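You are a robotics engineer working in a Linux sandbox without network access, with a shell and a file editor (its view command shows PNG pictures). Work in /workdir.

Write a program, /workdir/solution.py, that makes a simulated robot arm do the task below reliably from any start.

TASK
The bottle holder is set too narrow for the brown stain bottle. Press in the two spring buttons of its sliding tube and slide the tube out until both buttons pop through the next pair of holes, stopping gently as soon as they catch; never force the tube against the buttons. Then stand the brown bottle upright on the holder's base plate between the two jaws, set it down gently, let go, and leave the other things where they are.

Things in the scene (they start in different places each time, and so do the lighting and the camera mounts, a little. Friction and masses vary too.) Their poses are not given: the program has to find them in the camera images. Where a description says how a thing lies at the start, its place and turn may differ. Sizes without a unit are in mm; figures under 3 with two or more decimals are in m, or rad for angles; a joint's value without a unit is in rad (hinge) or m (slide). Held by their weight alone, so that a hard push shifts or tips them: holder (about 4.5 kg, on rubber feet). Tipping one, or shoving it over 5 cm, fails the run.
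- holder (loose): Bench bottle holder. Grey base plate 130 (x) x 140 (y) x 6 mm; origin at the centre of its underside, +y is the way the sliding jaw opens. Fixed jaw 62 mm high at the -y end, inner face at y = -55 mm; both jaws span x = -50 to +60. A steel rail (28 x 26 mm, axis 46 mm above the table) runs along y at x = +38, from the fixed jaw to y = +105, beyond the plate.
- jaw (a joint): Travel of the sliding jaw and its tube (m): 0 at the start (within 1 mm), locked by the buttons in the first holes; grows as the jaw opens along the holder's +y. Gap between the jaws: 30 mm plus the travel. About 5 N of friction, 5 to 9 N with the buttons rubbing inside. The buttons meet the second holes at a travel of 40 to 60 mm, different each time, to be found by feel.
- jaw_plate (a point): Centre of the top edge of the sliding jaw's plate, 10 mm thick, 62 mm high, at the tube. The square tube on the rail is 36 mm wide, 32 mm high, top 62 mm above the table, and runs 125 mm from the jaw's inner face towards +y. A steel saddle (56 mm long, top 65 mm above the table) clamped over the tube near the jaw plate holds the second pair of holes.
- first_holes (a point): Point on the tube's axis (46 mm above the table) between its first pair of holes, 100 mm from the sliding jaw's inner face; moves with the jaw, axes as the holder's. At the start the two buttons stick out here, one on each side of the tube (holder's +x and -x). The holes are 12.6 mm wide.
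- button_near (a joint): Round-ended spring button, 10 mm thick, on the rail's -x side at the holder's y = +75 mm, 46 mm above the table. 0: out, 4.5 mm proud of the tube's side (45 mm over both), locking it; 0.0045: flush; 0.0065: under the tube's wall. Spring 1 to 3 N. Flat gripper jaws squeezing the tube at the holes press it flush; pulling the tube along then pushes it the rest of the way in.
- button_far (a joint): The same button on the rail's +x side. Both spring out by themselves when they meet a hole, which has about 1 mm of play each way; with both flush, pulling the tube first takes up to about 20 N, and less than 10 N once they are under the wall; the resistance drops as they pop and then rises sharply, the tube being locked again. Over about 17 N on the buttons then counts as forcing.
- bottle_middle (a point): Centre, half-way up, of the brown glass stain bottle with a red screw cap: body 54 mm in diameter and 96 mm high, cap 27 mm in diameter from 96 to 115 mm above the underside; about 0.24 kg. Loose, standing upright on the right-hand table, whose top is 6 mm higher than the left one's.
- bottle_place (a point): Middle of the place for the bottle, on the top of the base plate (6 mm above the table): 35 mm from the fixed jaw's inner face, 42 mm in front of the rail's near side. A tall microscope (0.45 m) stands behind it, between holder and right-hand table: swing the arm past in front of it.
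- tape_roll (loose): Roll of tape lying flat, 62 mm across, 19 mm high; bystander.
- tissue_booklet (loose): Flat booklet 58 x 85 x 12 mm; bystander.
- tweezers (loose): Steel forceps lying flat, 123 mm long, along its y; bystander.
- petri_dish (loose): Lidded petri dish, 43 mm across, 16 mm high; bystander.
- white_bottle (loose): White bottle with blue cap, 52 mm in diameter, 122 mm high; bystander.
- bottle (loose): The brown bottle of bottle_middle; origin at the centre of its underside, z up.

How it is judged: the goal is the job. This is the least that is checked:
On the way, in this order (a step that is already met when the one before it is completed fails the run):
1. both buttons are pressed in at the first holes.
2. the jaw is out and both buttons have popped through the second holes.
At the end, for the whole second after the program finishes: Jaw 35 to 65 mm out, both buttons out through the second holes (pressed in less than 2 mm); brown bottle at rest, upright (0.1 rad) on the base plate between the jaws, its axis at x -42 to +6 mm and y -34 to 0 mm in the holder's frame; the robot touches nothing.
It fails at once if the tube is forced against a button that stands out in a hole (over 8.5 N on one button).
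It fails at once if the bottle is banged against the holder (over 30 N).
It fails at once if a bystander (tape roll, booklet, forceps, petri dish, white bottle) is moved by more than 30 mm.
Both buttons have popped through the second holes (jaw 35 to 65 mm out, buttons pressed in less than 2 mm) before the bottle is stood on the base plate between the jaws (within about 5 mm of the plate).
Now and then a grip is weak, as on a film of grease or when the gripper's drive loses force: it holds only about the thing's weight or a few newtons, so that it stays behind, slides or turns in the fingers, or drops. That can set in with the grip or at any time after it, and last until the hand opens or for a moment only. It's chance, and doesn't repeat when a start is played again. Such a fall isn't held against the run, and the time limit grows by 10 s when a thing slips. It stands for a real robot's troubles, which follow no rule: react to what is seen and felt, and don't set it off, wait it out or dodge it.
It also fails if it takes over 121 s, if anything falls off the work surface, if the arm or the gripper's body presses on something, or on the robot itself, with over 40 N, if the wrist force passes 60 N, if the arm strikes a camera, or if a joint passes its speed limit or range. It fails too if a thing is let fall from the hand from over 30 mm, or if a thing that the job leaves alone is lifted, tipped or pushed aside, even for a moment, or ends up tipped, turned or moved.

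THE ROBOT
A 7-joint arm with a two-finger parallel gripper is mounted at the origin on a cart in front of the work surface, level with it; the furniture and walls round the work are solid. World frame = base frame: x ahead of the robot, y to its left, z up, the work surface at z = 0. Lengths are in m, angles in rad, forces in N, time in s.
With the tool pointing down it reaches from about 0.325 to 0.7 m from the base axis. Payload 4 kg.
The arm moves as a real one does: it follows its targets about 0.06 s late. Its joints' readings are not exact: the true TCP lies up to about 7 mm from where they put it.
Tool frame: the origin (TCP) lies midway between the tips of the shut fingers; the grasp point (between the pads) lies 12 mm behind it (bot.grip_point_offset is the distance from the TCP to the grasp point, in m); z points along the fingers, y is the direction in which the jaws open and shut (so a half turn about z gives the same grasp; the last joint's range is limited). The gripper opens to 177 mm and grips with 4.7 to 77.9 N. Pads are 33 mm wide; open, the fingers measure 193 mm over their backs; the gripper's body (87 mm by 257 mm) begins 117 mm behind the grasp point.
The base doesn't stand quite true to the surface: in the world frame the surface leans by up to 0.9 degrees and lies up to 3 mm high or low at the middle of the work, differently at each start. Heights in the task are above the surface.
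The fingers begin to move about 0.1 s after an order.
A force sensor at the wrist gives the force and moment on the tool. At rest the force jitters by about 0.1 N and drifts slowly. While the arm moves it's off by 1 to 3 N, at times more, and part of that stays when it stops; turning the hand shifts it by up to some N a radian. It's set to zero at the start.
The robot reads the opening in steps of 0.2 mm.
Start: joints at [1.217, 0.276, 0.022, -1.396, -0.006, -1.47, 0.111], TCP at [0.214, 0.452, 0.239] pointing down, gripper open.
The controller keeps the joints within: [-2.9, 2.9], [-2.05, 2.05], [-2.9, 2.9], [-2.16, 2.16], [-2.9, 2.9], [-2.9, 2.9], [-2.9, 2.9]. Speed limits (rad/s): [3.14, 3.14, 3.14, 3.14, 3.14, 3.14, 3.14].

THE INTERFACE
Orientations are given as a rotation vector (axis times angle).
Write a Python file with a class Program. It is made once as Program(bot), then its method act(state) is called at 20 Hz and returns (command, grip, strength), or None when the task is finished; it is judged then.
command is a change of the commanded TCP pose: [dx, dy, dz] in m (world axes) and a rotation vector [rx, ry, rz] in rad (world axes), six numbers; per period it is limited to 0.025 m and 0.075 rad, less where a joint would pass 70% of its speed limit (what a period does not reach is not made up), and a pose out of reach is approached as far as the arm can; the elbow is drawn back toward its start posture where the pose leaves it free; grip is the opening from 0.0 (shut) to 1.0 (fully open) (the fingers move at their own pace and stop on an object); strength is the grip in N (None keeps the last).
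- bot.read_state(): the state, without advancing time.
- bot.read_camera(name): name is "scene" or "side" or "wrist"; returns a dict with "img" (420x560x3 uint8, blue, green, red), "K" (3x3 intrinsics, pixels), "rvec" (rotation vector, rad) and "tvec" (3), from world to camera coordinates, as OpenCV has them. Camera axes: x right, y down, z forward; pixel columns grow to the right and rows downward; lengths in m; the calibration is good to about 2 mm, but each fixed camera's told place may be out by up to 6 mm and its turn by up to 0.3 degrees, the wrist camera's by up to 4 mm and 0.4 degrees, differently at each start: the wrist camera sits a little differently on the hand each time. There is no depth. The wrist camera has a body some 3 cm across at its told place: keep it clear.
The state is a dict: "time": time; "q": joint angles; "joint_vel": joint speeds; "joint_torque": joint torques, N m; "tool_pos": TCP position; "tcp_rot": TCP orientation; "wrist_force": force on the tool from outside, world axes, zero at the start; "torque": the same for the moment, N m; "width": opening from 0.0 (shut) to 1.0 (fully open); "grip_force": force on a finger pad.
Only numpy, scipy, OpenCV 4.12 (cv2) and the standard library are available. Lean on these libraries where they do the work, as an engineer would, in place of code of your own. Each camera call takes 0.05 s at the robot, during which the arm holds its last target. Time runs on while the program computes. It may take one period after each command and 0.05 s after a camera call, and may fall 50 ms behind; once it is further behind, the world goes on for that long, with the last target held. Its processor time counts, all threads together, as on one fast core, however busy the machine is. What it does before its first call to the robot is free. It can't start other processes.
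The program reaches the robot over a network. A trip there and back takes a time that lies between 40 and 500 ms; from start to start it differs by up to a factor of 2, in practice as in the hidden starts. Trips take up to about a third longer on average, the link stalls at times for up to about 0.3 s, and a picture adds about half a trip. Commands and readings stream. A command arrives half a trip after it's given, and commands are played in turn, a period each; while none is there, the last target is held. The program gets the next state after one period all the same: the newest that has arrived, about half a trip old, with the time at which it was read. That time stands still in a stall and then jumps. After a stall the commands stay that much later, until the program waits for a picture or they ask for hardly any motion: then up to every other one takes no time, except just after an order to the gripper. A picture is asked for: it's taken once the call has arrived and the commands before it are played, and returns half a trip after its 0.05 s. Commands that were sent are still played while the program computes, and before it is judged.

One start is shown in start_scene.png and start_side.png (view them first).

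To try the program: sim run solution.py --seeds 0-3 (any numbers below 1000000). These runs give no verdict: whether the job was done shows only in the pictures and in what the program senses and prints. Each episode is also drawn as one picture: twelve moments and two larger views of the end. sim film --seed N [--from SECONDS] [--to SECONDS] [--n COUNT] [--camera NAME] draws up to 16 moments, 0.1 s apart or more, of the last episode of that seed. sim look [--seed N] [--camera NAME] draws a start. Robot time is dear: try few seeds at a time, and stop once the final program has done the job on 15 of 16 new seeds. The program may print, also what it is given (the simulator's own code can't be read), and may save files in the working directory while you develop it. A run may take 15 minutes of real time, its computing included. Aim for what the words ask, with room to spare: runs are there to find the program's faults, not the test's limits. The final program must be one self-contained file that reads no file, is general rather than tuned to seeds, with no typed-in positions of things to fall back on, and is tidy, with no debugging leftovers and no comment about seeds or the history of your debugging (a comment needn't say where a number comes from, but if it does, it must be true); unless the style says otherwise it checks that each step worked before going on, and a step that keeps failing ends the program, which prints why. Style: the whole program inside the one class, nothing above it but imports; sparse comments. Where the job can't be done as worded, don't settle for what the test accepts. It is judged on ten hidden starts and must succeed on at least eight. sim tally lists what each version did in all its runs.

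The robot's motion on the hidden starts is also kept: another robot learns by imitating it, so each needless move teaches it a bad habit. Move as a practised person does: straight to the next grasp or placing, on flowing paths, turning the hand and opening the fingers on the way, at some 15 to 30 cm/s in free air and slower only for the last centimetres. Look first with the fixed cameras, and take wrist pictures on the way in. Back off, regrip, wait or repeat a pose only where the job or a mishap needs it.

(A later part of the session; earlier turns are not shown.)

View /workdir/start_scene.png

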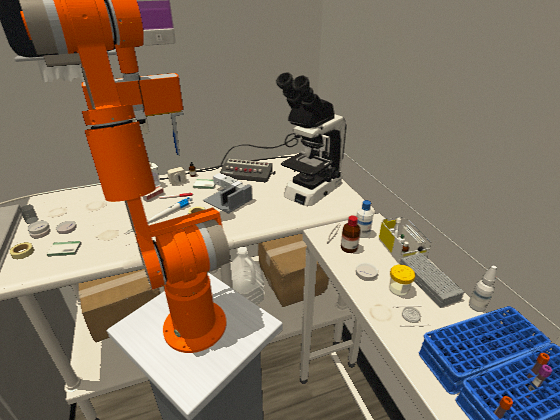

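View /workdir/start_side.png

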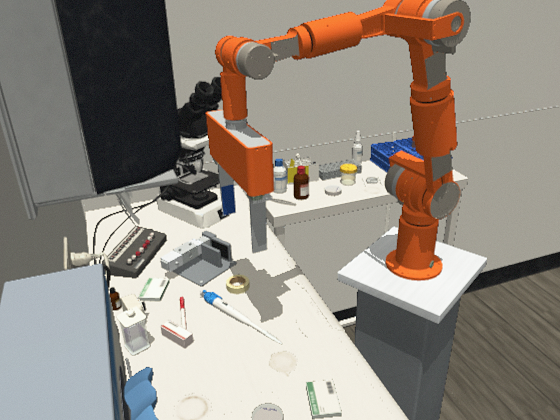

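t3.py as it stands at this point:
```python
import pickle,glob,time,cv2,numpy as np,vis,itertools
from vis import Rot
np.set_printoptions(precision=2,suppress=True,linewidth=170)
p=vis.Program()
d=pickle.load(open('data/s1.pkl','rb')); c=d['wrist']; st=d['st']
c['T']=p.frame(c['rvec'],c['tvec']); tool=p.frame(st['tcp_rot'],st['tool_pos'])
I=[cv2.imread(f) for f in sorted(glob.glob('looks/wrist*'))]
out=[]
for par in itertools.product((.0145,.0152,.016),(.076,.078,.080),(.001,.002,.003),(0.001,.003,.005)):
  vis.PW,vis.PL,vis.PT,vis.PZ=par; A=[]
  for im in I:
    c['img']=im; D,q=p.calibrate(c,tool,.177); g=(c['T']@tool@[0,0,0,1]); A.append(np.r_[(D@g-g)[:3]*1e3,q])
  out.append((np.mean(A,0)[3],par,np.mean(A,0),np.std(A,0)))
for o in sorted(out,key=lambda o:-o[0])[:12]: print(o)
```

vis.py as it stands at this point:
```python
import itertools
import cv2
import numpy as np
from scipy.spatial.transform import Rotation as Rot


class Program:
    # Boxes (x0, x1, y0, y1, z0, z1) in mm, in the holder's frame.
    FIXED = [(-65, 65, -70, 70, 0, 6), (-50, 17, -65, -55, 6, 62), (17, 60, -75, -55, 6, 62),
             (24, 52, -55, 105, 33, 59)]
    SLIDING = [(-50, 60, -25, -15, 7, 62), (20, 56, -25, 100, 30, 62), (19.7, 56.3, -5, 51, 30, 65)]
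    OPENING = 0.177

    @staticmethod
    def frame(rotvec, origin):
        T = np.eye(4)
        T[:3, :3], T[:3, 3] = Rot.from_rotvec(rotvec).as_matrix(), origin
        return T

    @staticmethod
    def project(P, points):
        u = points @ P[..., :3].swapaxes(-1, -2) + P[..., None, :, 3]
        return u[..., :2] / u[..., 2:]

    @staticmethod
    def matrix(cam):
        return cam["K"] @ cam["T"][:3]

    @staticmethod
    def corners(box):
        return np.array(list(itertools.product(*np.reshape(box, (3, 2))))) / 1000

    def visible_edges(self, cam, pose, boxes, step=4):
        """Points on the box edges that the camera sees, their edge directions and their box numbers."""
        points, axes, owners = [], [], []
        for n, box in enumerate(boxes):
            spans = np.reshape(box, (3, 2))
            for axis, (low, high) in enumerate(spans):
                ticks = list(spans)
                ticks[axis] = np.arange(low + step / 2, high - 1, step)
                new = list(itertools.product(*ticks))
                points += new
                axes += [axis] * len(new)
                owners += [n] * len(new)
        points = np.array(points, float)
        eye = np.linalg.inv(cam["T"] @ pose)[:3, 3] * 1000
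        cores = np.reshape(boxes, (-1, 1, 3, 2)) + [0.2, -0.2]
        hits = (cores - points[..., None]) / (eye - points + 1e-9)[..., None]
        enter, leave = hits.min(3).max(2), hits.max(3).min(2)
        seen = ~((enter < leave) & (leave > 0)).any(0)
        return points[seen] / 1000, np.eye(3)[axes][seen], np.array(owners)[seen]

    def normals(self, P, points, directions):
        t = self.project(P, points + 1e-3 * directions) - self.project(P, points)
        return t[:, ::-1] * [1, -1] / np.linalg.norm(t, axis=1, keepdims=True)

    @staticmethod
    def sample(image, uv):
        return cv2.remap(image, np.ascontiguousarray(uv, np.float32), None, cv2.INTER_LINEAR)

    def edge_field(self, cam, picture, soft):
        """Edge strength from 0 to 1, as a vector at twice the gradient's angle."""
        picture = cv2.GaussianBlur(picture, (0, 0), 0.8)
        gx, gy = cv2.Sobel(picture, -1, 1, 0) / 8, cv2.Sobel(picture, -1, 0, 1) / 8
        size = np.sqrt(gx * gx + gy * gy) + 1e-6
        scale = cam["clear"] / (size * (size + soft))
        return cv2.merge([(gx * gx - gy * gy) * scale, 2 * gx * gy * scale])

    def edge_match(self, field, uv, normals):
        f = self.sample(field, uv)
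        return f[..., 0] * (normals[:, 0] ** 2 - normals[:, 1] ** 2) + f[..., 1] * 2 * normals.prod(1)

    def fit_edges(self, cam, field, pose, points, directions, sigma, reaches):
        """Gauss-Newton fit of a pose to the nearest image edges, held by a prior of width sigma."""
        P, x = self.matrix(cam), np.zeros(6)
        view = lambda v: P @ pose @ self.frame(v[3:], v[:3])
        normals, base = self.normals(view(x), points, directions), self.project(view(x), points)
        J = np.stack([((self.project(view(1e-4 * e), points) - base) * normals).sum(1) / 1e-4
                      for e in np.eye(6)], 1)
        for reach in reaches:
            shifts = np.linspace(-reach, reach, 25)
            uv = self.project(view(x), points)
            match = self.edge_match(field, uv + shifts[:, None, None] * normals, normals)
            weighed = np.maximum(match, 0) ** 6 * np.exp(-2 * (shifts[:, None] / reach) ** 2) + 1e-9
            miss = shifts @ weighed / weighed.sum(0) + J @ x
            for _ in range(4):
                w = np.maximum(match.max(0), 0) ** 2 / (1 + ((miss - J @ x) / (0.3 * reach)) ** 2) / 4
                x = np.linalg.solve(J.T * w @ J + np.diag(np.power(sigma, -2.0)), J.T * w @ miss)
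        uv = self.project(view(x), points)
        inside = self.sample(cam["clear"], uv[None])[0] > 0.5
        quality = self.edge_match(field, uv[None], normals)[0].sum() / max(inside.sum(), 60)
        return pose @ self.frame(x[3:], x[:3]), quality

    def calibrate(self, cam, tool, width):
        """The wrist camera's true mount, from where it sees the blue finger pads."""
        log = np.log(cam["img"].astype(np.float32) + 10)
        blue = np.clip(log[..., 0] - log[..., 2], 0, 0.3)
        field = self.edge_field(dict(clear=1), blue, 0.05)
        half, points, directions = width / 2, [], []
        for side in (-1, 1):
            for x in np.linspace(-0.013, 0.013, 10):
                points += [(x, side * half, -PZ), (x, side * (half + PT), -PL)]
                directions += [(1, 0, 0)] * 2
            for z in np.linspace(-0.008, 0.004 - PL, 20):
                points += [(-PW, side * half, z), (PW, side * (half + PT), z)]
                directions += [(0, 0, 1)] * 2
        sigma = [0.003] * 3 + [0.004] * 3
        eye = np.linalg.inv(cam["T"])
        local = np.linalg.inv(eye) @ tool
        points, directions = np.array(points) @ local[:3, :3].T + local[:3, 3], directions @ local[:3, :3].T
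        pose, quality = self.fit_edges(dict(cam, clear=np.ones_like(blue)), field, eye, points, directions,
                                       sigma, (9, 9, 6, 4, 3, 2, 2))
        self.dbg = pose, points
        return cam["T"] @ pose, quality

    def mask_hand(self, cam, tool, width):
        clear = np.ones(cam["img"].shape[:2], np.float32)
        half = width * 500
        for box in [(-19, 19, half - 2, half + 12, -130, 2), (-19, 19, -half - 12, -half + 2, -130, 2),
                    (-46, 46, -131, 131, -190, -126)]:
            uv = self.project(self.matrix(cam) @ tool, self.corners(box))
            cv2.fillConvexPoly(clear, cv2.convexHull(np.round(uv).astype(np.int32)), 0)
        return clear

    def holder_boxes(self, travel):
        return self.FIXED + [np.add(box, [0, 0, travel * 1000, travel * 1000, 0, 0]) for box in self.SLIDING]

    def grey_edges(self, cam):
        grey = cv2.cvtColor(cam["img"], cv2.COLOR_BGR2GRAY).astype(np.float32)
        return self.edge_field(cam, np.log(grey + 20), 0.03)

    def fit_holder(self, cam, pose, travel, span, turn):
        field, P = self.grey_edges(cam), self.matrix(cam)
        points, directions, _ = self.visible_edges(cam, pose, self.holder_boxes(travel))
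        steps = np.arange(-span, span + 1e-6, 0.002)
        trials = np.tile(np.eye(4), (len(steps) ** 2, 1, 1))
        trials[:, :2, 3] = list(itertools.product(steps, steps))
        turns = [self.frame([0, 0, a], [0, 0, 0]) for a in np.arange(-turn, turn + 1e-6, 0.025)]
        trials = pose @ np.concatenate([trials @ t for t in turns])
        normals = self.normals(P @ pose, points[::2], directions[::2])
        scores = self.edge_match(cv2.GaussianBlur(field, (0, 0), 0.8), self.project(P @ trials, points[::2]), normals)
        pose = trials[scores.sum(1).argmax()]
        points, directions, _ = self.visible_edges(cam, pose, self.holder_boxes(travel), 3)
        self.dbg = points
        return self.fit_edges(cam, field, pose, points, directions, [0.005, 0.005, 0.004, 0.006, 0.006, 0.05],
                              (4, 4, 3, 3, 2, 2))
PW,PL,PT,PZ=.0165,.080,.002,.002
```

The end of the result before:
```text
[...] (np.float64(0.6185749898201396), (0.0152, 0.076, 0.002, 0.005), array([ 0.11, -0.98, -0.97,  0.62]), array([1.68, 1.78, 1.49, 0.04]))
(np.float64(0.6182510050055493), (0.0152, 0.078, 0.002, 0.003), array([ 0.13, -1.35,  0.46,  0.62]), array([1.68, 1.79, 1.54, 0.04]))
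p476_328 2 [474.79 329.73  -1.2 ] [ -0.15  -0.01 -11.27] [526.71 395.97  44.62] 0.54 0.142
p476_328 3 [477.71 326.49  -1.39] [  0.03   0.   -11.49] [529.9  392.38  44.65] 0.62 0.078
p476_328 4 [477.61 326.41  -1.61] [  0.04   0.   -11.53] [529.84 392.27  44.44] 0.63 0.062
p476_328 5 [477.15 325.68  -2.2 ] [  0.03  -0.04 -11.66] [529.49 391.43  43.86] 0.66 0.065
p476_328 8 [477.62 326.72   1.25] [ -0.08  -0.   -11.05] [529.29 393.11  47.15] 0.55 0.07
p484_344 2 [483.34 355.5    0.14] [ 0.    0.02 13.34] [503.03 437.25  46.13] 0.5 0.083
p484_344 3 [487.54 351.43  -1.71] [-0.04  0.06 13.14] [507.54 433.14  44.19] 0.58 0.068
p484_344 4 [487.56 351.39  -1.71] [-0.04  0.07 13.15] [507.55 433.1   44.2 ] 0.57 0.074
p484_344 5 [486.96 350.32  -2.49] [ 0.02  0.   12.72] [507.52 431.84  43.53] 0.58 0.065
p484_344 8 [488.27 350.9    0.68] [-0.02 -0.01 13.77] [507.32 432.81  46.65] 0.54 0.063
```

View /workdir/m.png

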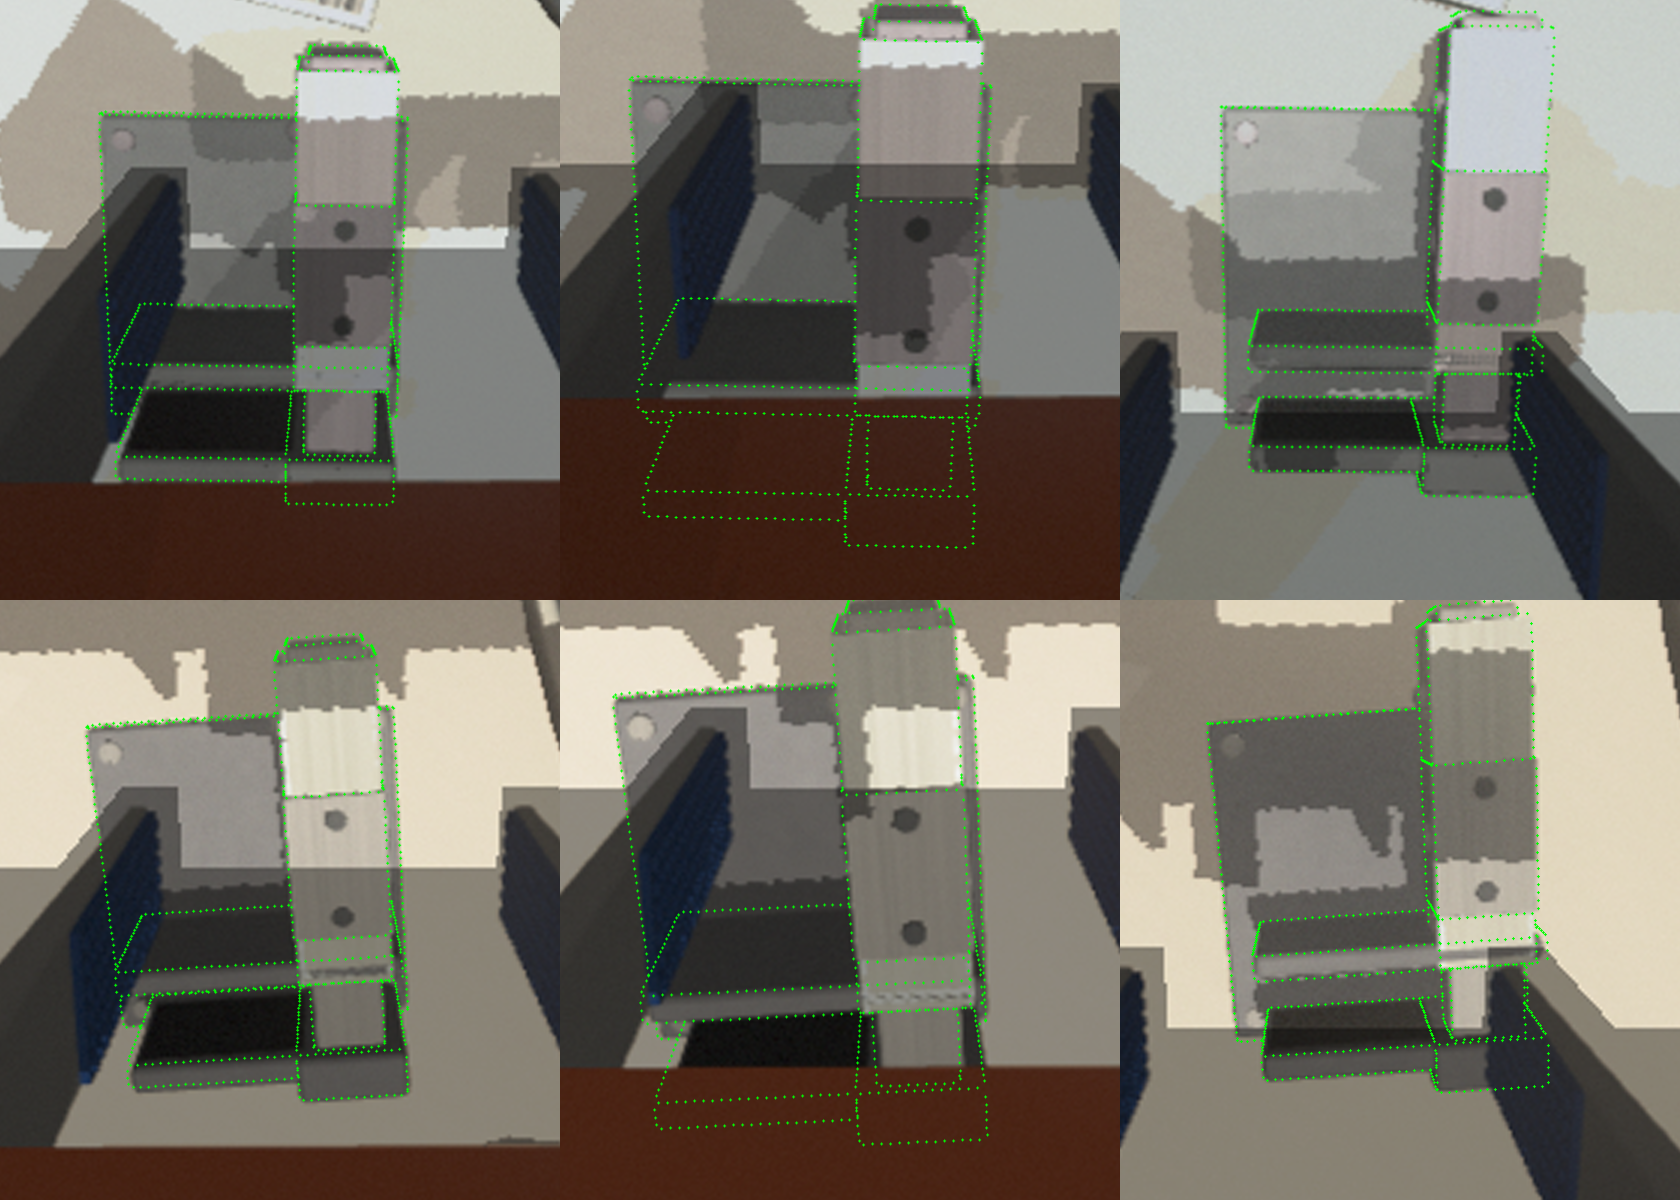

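```bash
cd /workdir; cat > v3.py <<'E'
import pickle,cv2,numpy as np
d=pickle.load(open('data/p476_328.pkl','rb'))
def crop(k,x,y,w,h,s):
    im=cv2.resize(d['pics'][k][1]['img'][y:y+h,x:x+w],None,fx=s,fy=s,interpolation=cv2.INTER_CUBIC); return im
a=np.hstack([crop(7,240,55,180,230,4),crop(10,150,60,240,230,4)])
b=np.hstack([crop(12,200,0,280,270,3),crop(9,380,80,180,270,3),np.zeros((810,300,3),np.uint8)])
cv2.imwrite('m.png',np.vstack([a,b]))
E
python3 v3.py
```

View /workdir/m.png

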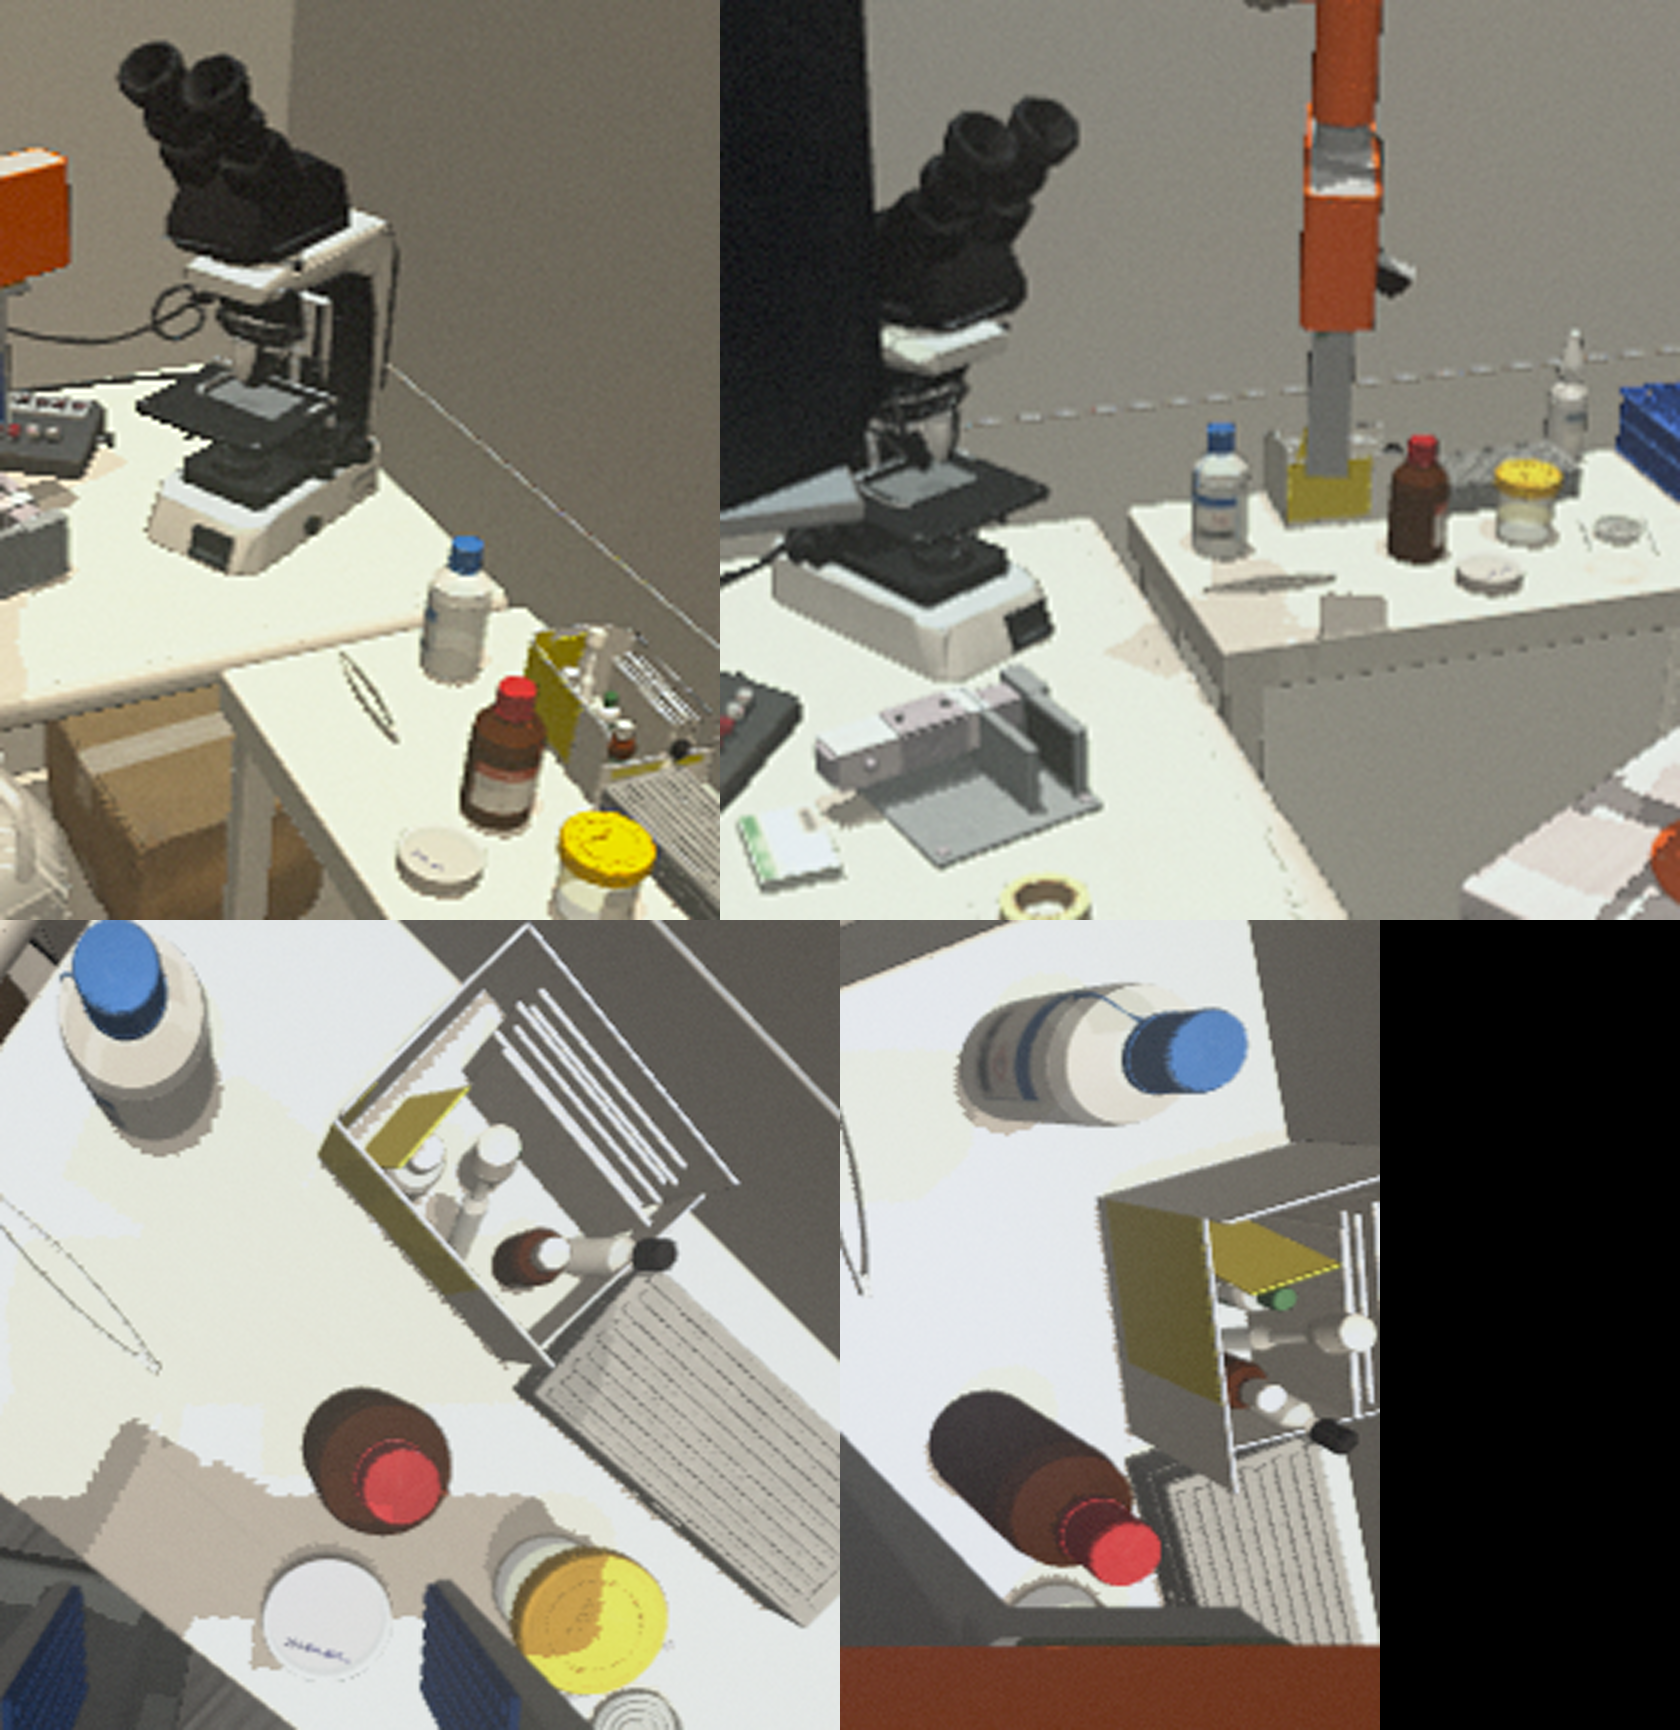

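```bash
cd /workdir; cat > v4.py <<'E'
import pickle,cv2,numpy as np,vis
np.set_printoptions(precision=3,suppress=True)
p=vis.Program()
d=pickle.load(open('data/p476_328.pkl','rb'))
def P(k): c=d['pics'][k][1]; return c['K']@p.frame(c['rvec'],c['tvec'])[:3]
def tri(n,a,b):
    X=cv2.triangulatePoints(P(7),P(10),np.array([240+a[0]/4,55+a[1]/4])[:,None],np.array([150+(b[0]-720)/4,60+b[1]/4])[:,None]); X=X[:3,0]/X[3]; print(n,X,np.hypot(*X[:2]))
tri('eyeL',(150,70),(980,140));tri('eyeR',(217,82),(1045,125));tri('stageL',(138,408),(915,520));tri('stageR',(268,440),(1048,490))
tri('baseL',(148,540),(945,678));tri('baseR',(240,575),(1052,635));tri('arm',(187,265),(915,355));tri('jar',(607,842),(1528,472));tri('cap',(517,685),(1422,440));tri('blue',(467,545),(1221,428));tri('boxtop',(537,638),(1286,460));tri('shoulder',(508,735),(1419,485))
E
python3 v4.py
```

```text
eyeL [0.585 0.199 0.448] 0.6179250829713362
eyeR [0.586 0.135 0.448] 0.60128811428234
stageL [0.625 0.239 0.14 ] 0.6692892603379246
stageR [0.627 0.1   0.131] 0.635331549457636
baseL [ 0.618  0.223 -0.002] 0.657099360195544
baseR [ 0.613  0.11  -0.001] 0.6224842518650684
arm [0.653 0.211 0.268] 0.686049706018475
jar [ 0.434 -0.331  0.067] 0.5459118832743031
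cap [ 0.484 -0.228  0.116] 0.5349352735706647
blue [ 0.62  -0.109  0.121] 0.6296412289087906
boxtop [ 0.607 -0.187  0.07 ] 0.6354739564190732
shoulder [ 0.484 -0.228  0.071] 0.5349918361097858
```

```bash
cd /workdir; sed -i 's/(-46, 46, -131, 131, -190, -126)/(-20, 20, -131, 131, -190, -126)/; s/^PW,PL,PT,PZ=.*/PW,PL,PT,PZ=.0148,.076,.0025,.004/' vis.py; cat > t5.py <<'E'
import pickle,glob,time,cv2,numpy as np,vis,c0
from vis import Rot
np.set_printoptions(precision=1,suppress=True,linewidth=170)
p=vis.Program()
d=pickle.load(open('data/s1.pkl','rb')); c=d['wrist']; st=d['st']
c['T']=p.frame(c['rvec'],c['tvec']); tool=p.frame(st['tcp_rot'],st['tool_pos']);ims=[]
for f in sorted(glob.glob('looks/wrist*')):
  c['img']=cv2.imread(f); c['clear']=p.mask_hand(c,tool,.177); o=[]
  for h in c0.search([c]):
    pose,q=p.fit_holder(c,p.frame([0,0,np.radians(h[2])],[h[0],h[1],0]),0,.008,.05)
    o.append((round(q,2),pose[:3,3]*1e3,round(Rot.from_matrix(pose[:3,:3]).as_rotvec(degrees=True)[2])))
  print(f,sorted(o,key=lambda a:-a[0])[:2]); ims.append(c['img'][40:340,280:])
cv2.imwrite('m.png',np.vstack([np.hstack(ims[i:i+5]) for i in range(0,20,5)]))
E
python3 t5.py
```

View /workdir/m.png

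```text
looks/wrist_10.png [(np.float64(0.48), array([447.1, 243.6,  -0.9]), -10), (np.float64(0.2), array([412.1, 250.7,  -1.5]), -11)]
looks/wrist_11.png [(np.float64(0.44), array([413. , 293.8,  -2. ]), -13), (np.float64(0.17), array([396.8, 303.3,  -0.3]), -102)]
looks/wrist_12.png [(np.float64(0.53), array([479.2, 299.2,  -0. ]), -9), (np.float64(0.26), array([463.1, 303. ,   2.2]), -8)]
looks/wrist_13.png [(np.float64(0.5), array([366.6, 276.5,   2.3]), -7), (np.float64(0.12), array([185.4, 432.8,  -2.2]), 160)]
looks/wrist_14.png [(np.float64(0.13), array([438.8, 290.9,  -0.5]), -79), (np.float64(0.12), array([173.7, 376.6,   0.7]), -13)]
looks/wrist_15.png [(np.float64(0.52), array([428. , 371.5,   3.5]), -13), (np.float64(0.21), array([423.7, 351.1,   1.8]), -13)]
looks/wrist_16.png [(np.float64(0.44), array([462.1, 290.8,   1.8]), 14), (np.float64(0.24), array([453.7, 288.9,   1.6]), 13)]
looks/wrist_17.png [(np.float64(0.53), array([458.3, 258.6,   2.3]), -4), (np.float64(0.23), array([421.5, 261. ,   0.3]), -5)]
looks/wrist_18.png [(np.float64(0.56), array([349.5, 326.3,   2.1]), -11), (np.float64(0.2), array([299.8, 303.1,  -0.9]), -24)]
looks/wrist_19.png [(np.float64(0.53), array([351. , 340.4,   1.6]), -12), (np.float64(0.27), array([342. , 298.2,   0.2]), -13)]
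looks/wrist_20.png [(np.float64(0.53), array([372.1, 257.8,  -0.4]), 2), (np.float64(0.09), array([487. , 457. ,  -0.5]), 114)]
looks/wrist_21.png [(np.float64(0.51), array([378.8, 353.2,   3.3]), -12), (np.float64(0.14), array([373. , 408.9,   0.4]), 166)]
looks/wrist_22.png [(np.float64(0.42), array([391.1, 248.7,  -0.8]), 5), (np.float64(0.14), array([574. , 473.7,  -0.4]), -65)]
looks/wrist_23.png [(np.float64(0.54), array([514. , 246.9,   0.4]), -11), (np.float64(0.23), array([491.9, 251.3,   0.4]), -11)]
looks/wrist_24.png [(np.float64(0.59), array([510.3, 204.3,  -2.4]), 0), (np.float64(0.29), array([471.8, 205.5,  -1.6]), -1)]
looks/wrist_25.png [(np.float64(0.58), array([503.4, 271.6,  -4.4]), -11), (np.float64(0.36), array([524.4, 269.2,   1.1]), -12)]
looks/wrist_26.png [(np.float64(0.5), array([483.5, 222.5,  -4.4]), 6), (np.float64(0.24), array([457.4, 180.9,  -1.4]), -169)]
looks/wrist_27.png [(np.float64(0.39), array([408.2, 248.3,  -1. ]), -6), (np.float64(0.08), array([ 13.7, 414.5,   0.1]), -21)]
looks/wrist_28.png [(np.float64(0.51), array([392.8, 334.2,   1.2]), 0), (np.float64(0.1), array([336. , 395.4,  -2.4]), -180)]
looks/wrist_29.png [(np.float64(0.53), array([499.5, 258.8,  -1.4]), -6), (np.float64(0.26), array([462. , 263.6,  -0.7]), -7)]
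```

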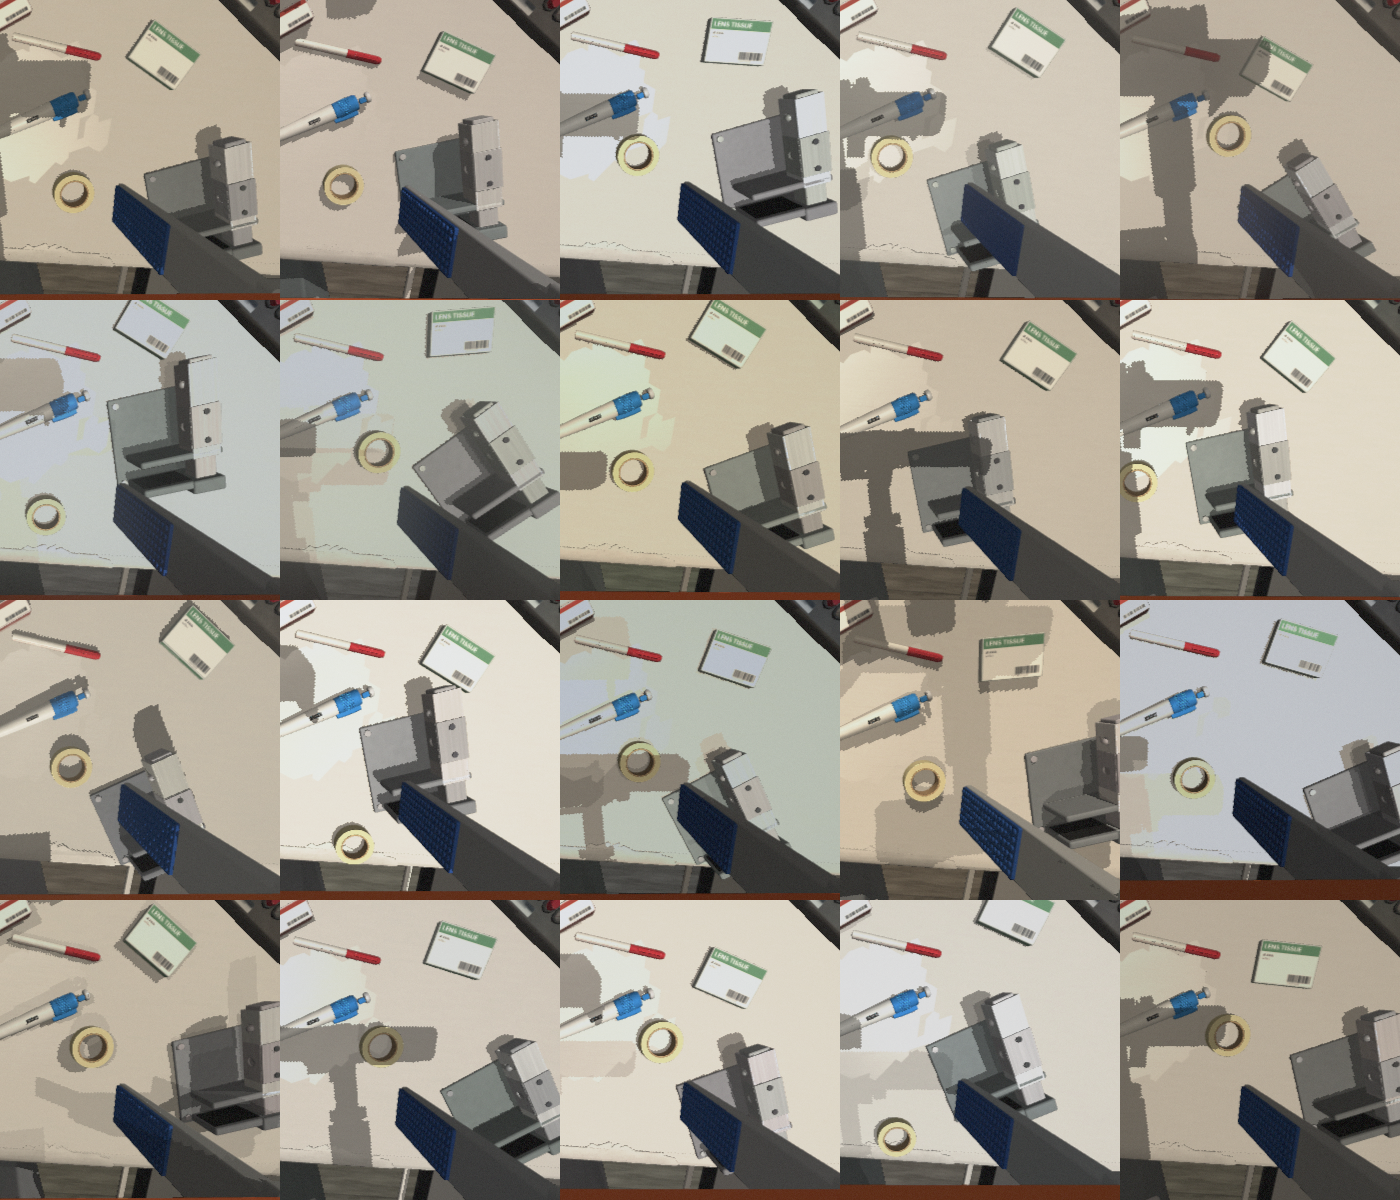

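```bash
cd /workdir; cat > v5.py <<'E'
import pickle,cv2,numpy as np,vis
np.set_printoptions(precision=3,suppress=True)
p=vis.Program()
d=pickle.load(open('data/p476_328.pkl','rb'))
def P(k): c=d['pics'][k][1]; return c['K']@p.frame(c['rvec'],c['tvec'])[:3]
l1=np.cross([240+390/4,55+365/4,1],[240+720/4,55+648/4,1]); l2=np.cross([200+660/3,0,1],[200+840/3,195/3,1]); l3=np.cross([150+245/4,60+425/4,1],[150+960/4,60+348/4,1])
A=np.array([l1@P(7),l2@P(12),l3@P(10)]); A/=np.linalg.norm(A[:,:3],axis=1)[:,None]
for y in (0,-.2,-.4): print(y,np.linalg.lstsq(A[:,[0,2]],-A[:,3]-A[:,1]*y,rcond=None)[:2])
for f in ('p476_328','p484_344'):
  d=pickle.load(open(f'data/{f}.pkl','rb'))
  for k in (0,1,12):
    im=d['pics'][k][1]['img'].astype(int); b,g,r=im.transpose(2,0,1)
    m=((r-g>.45*r)&(r>70)&(g-b<0.06*r)).astype(np.uint8)
    n,l,s,c=cv2.connectedComponentsWithStats(m)
    print(f,k,[(s[i].tolist(),im[l==i].mean(0).round()) for i in range(1,n) if s[i,4]>15])
E
python3 v5.py; python3 - <<'E'
import cv2,glob,numpy as np
o=[]
for f in sorted(glob.glob('/workdir/looks/scene*')):
    im=cv2.imread(f); b,g,r=im.astype(int).transpose(2,0,1)
    m=((r-g>.4*r)&(r>70)&(g-b<0.06*r)); m2=(b-r>.4*b)&(b>70)
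    im[m]=(0,255,0); im[m2]=(255,0,255)
    o.append(cv2.resize(im[180:290,300:410],None,fx=3,fy=3,interpolation=0))
cv2.imwrite('/workdir/m.png',np.vstack([np.hstack(o[i:i+5]) for i in range(0,20,5)]))
E
```

View /workdir/m.png

```text
0 (array([0.845, 0.086]), array([0.]))
-0.2 (array([0.73 , 0.088]), array([0.]))
-0.4 (array([0.616, 0.089]), array([0.]))
p476_328 0 [([130, 0, 35, 19, 597], array([ 95.,  50., 103.])), ([173, 185, 12, 3, 23], array([ 60.,  65., 200.])), ([364, 224, 10, 11, 59], array([ 52.,  58., 180.])), ([521, 354, 11, 14, 94], array([ 97.,  47., 118.]))]
p476_328 1 [([322, 169, 7, 7, 44], array([ 52.,  55., 128.])), ([180, 297, 4, 11, 31], array([ 88.,  89., 204.]))]
p476_328 12 [([321, 175, 26, 27, 526], array([ 78.,  79., 190.]))]
p484_344 0 [([131, 0, 37, 26, 798], array([106.,  59., 121.])), ([175, 190, 12, 4, 31], array([ 42.,  43., 181.])), ([373, 232, 11, 11, 88], array([ 27.,  25., 152.])), ([529, 360, 12, 13, 113], array([ 87.,  45., 110.]))]
p484_344 1 [([319, 156, 7, 8, 52], array([ 41.,  39., 132.])), ([141, 236, 7, 9, 32], array([ 51.,  48., 131.])), ([134, 247, 5, 5, 19], array([ 53.,  50., 130.])), ([178, 293, 4, 12, 39], array([ 70.,  68., 202.]))]
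p484_344 12 [([341, 186, 25, 25, 482], array([ 82.,  89., 194.]))]
```

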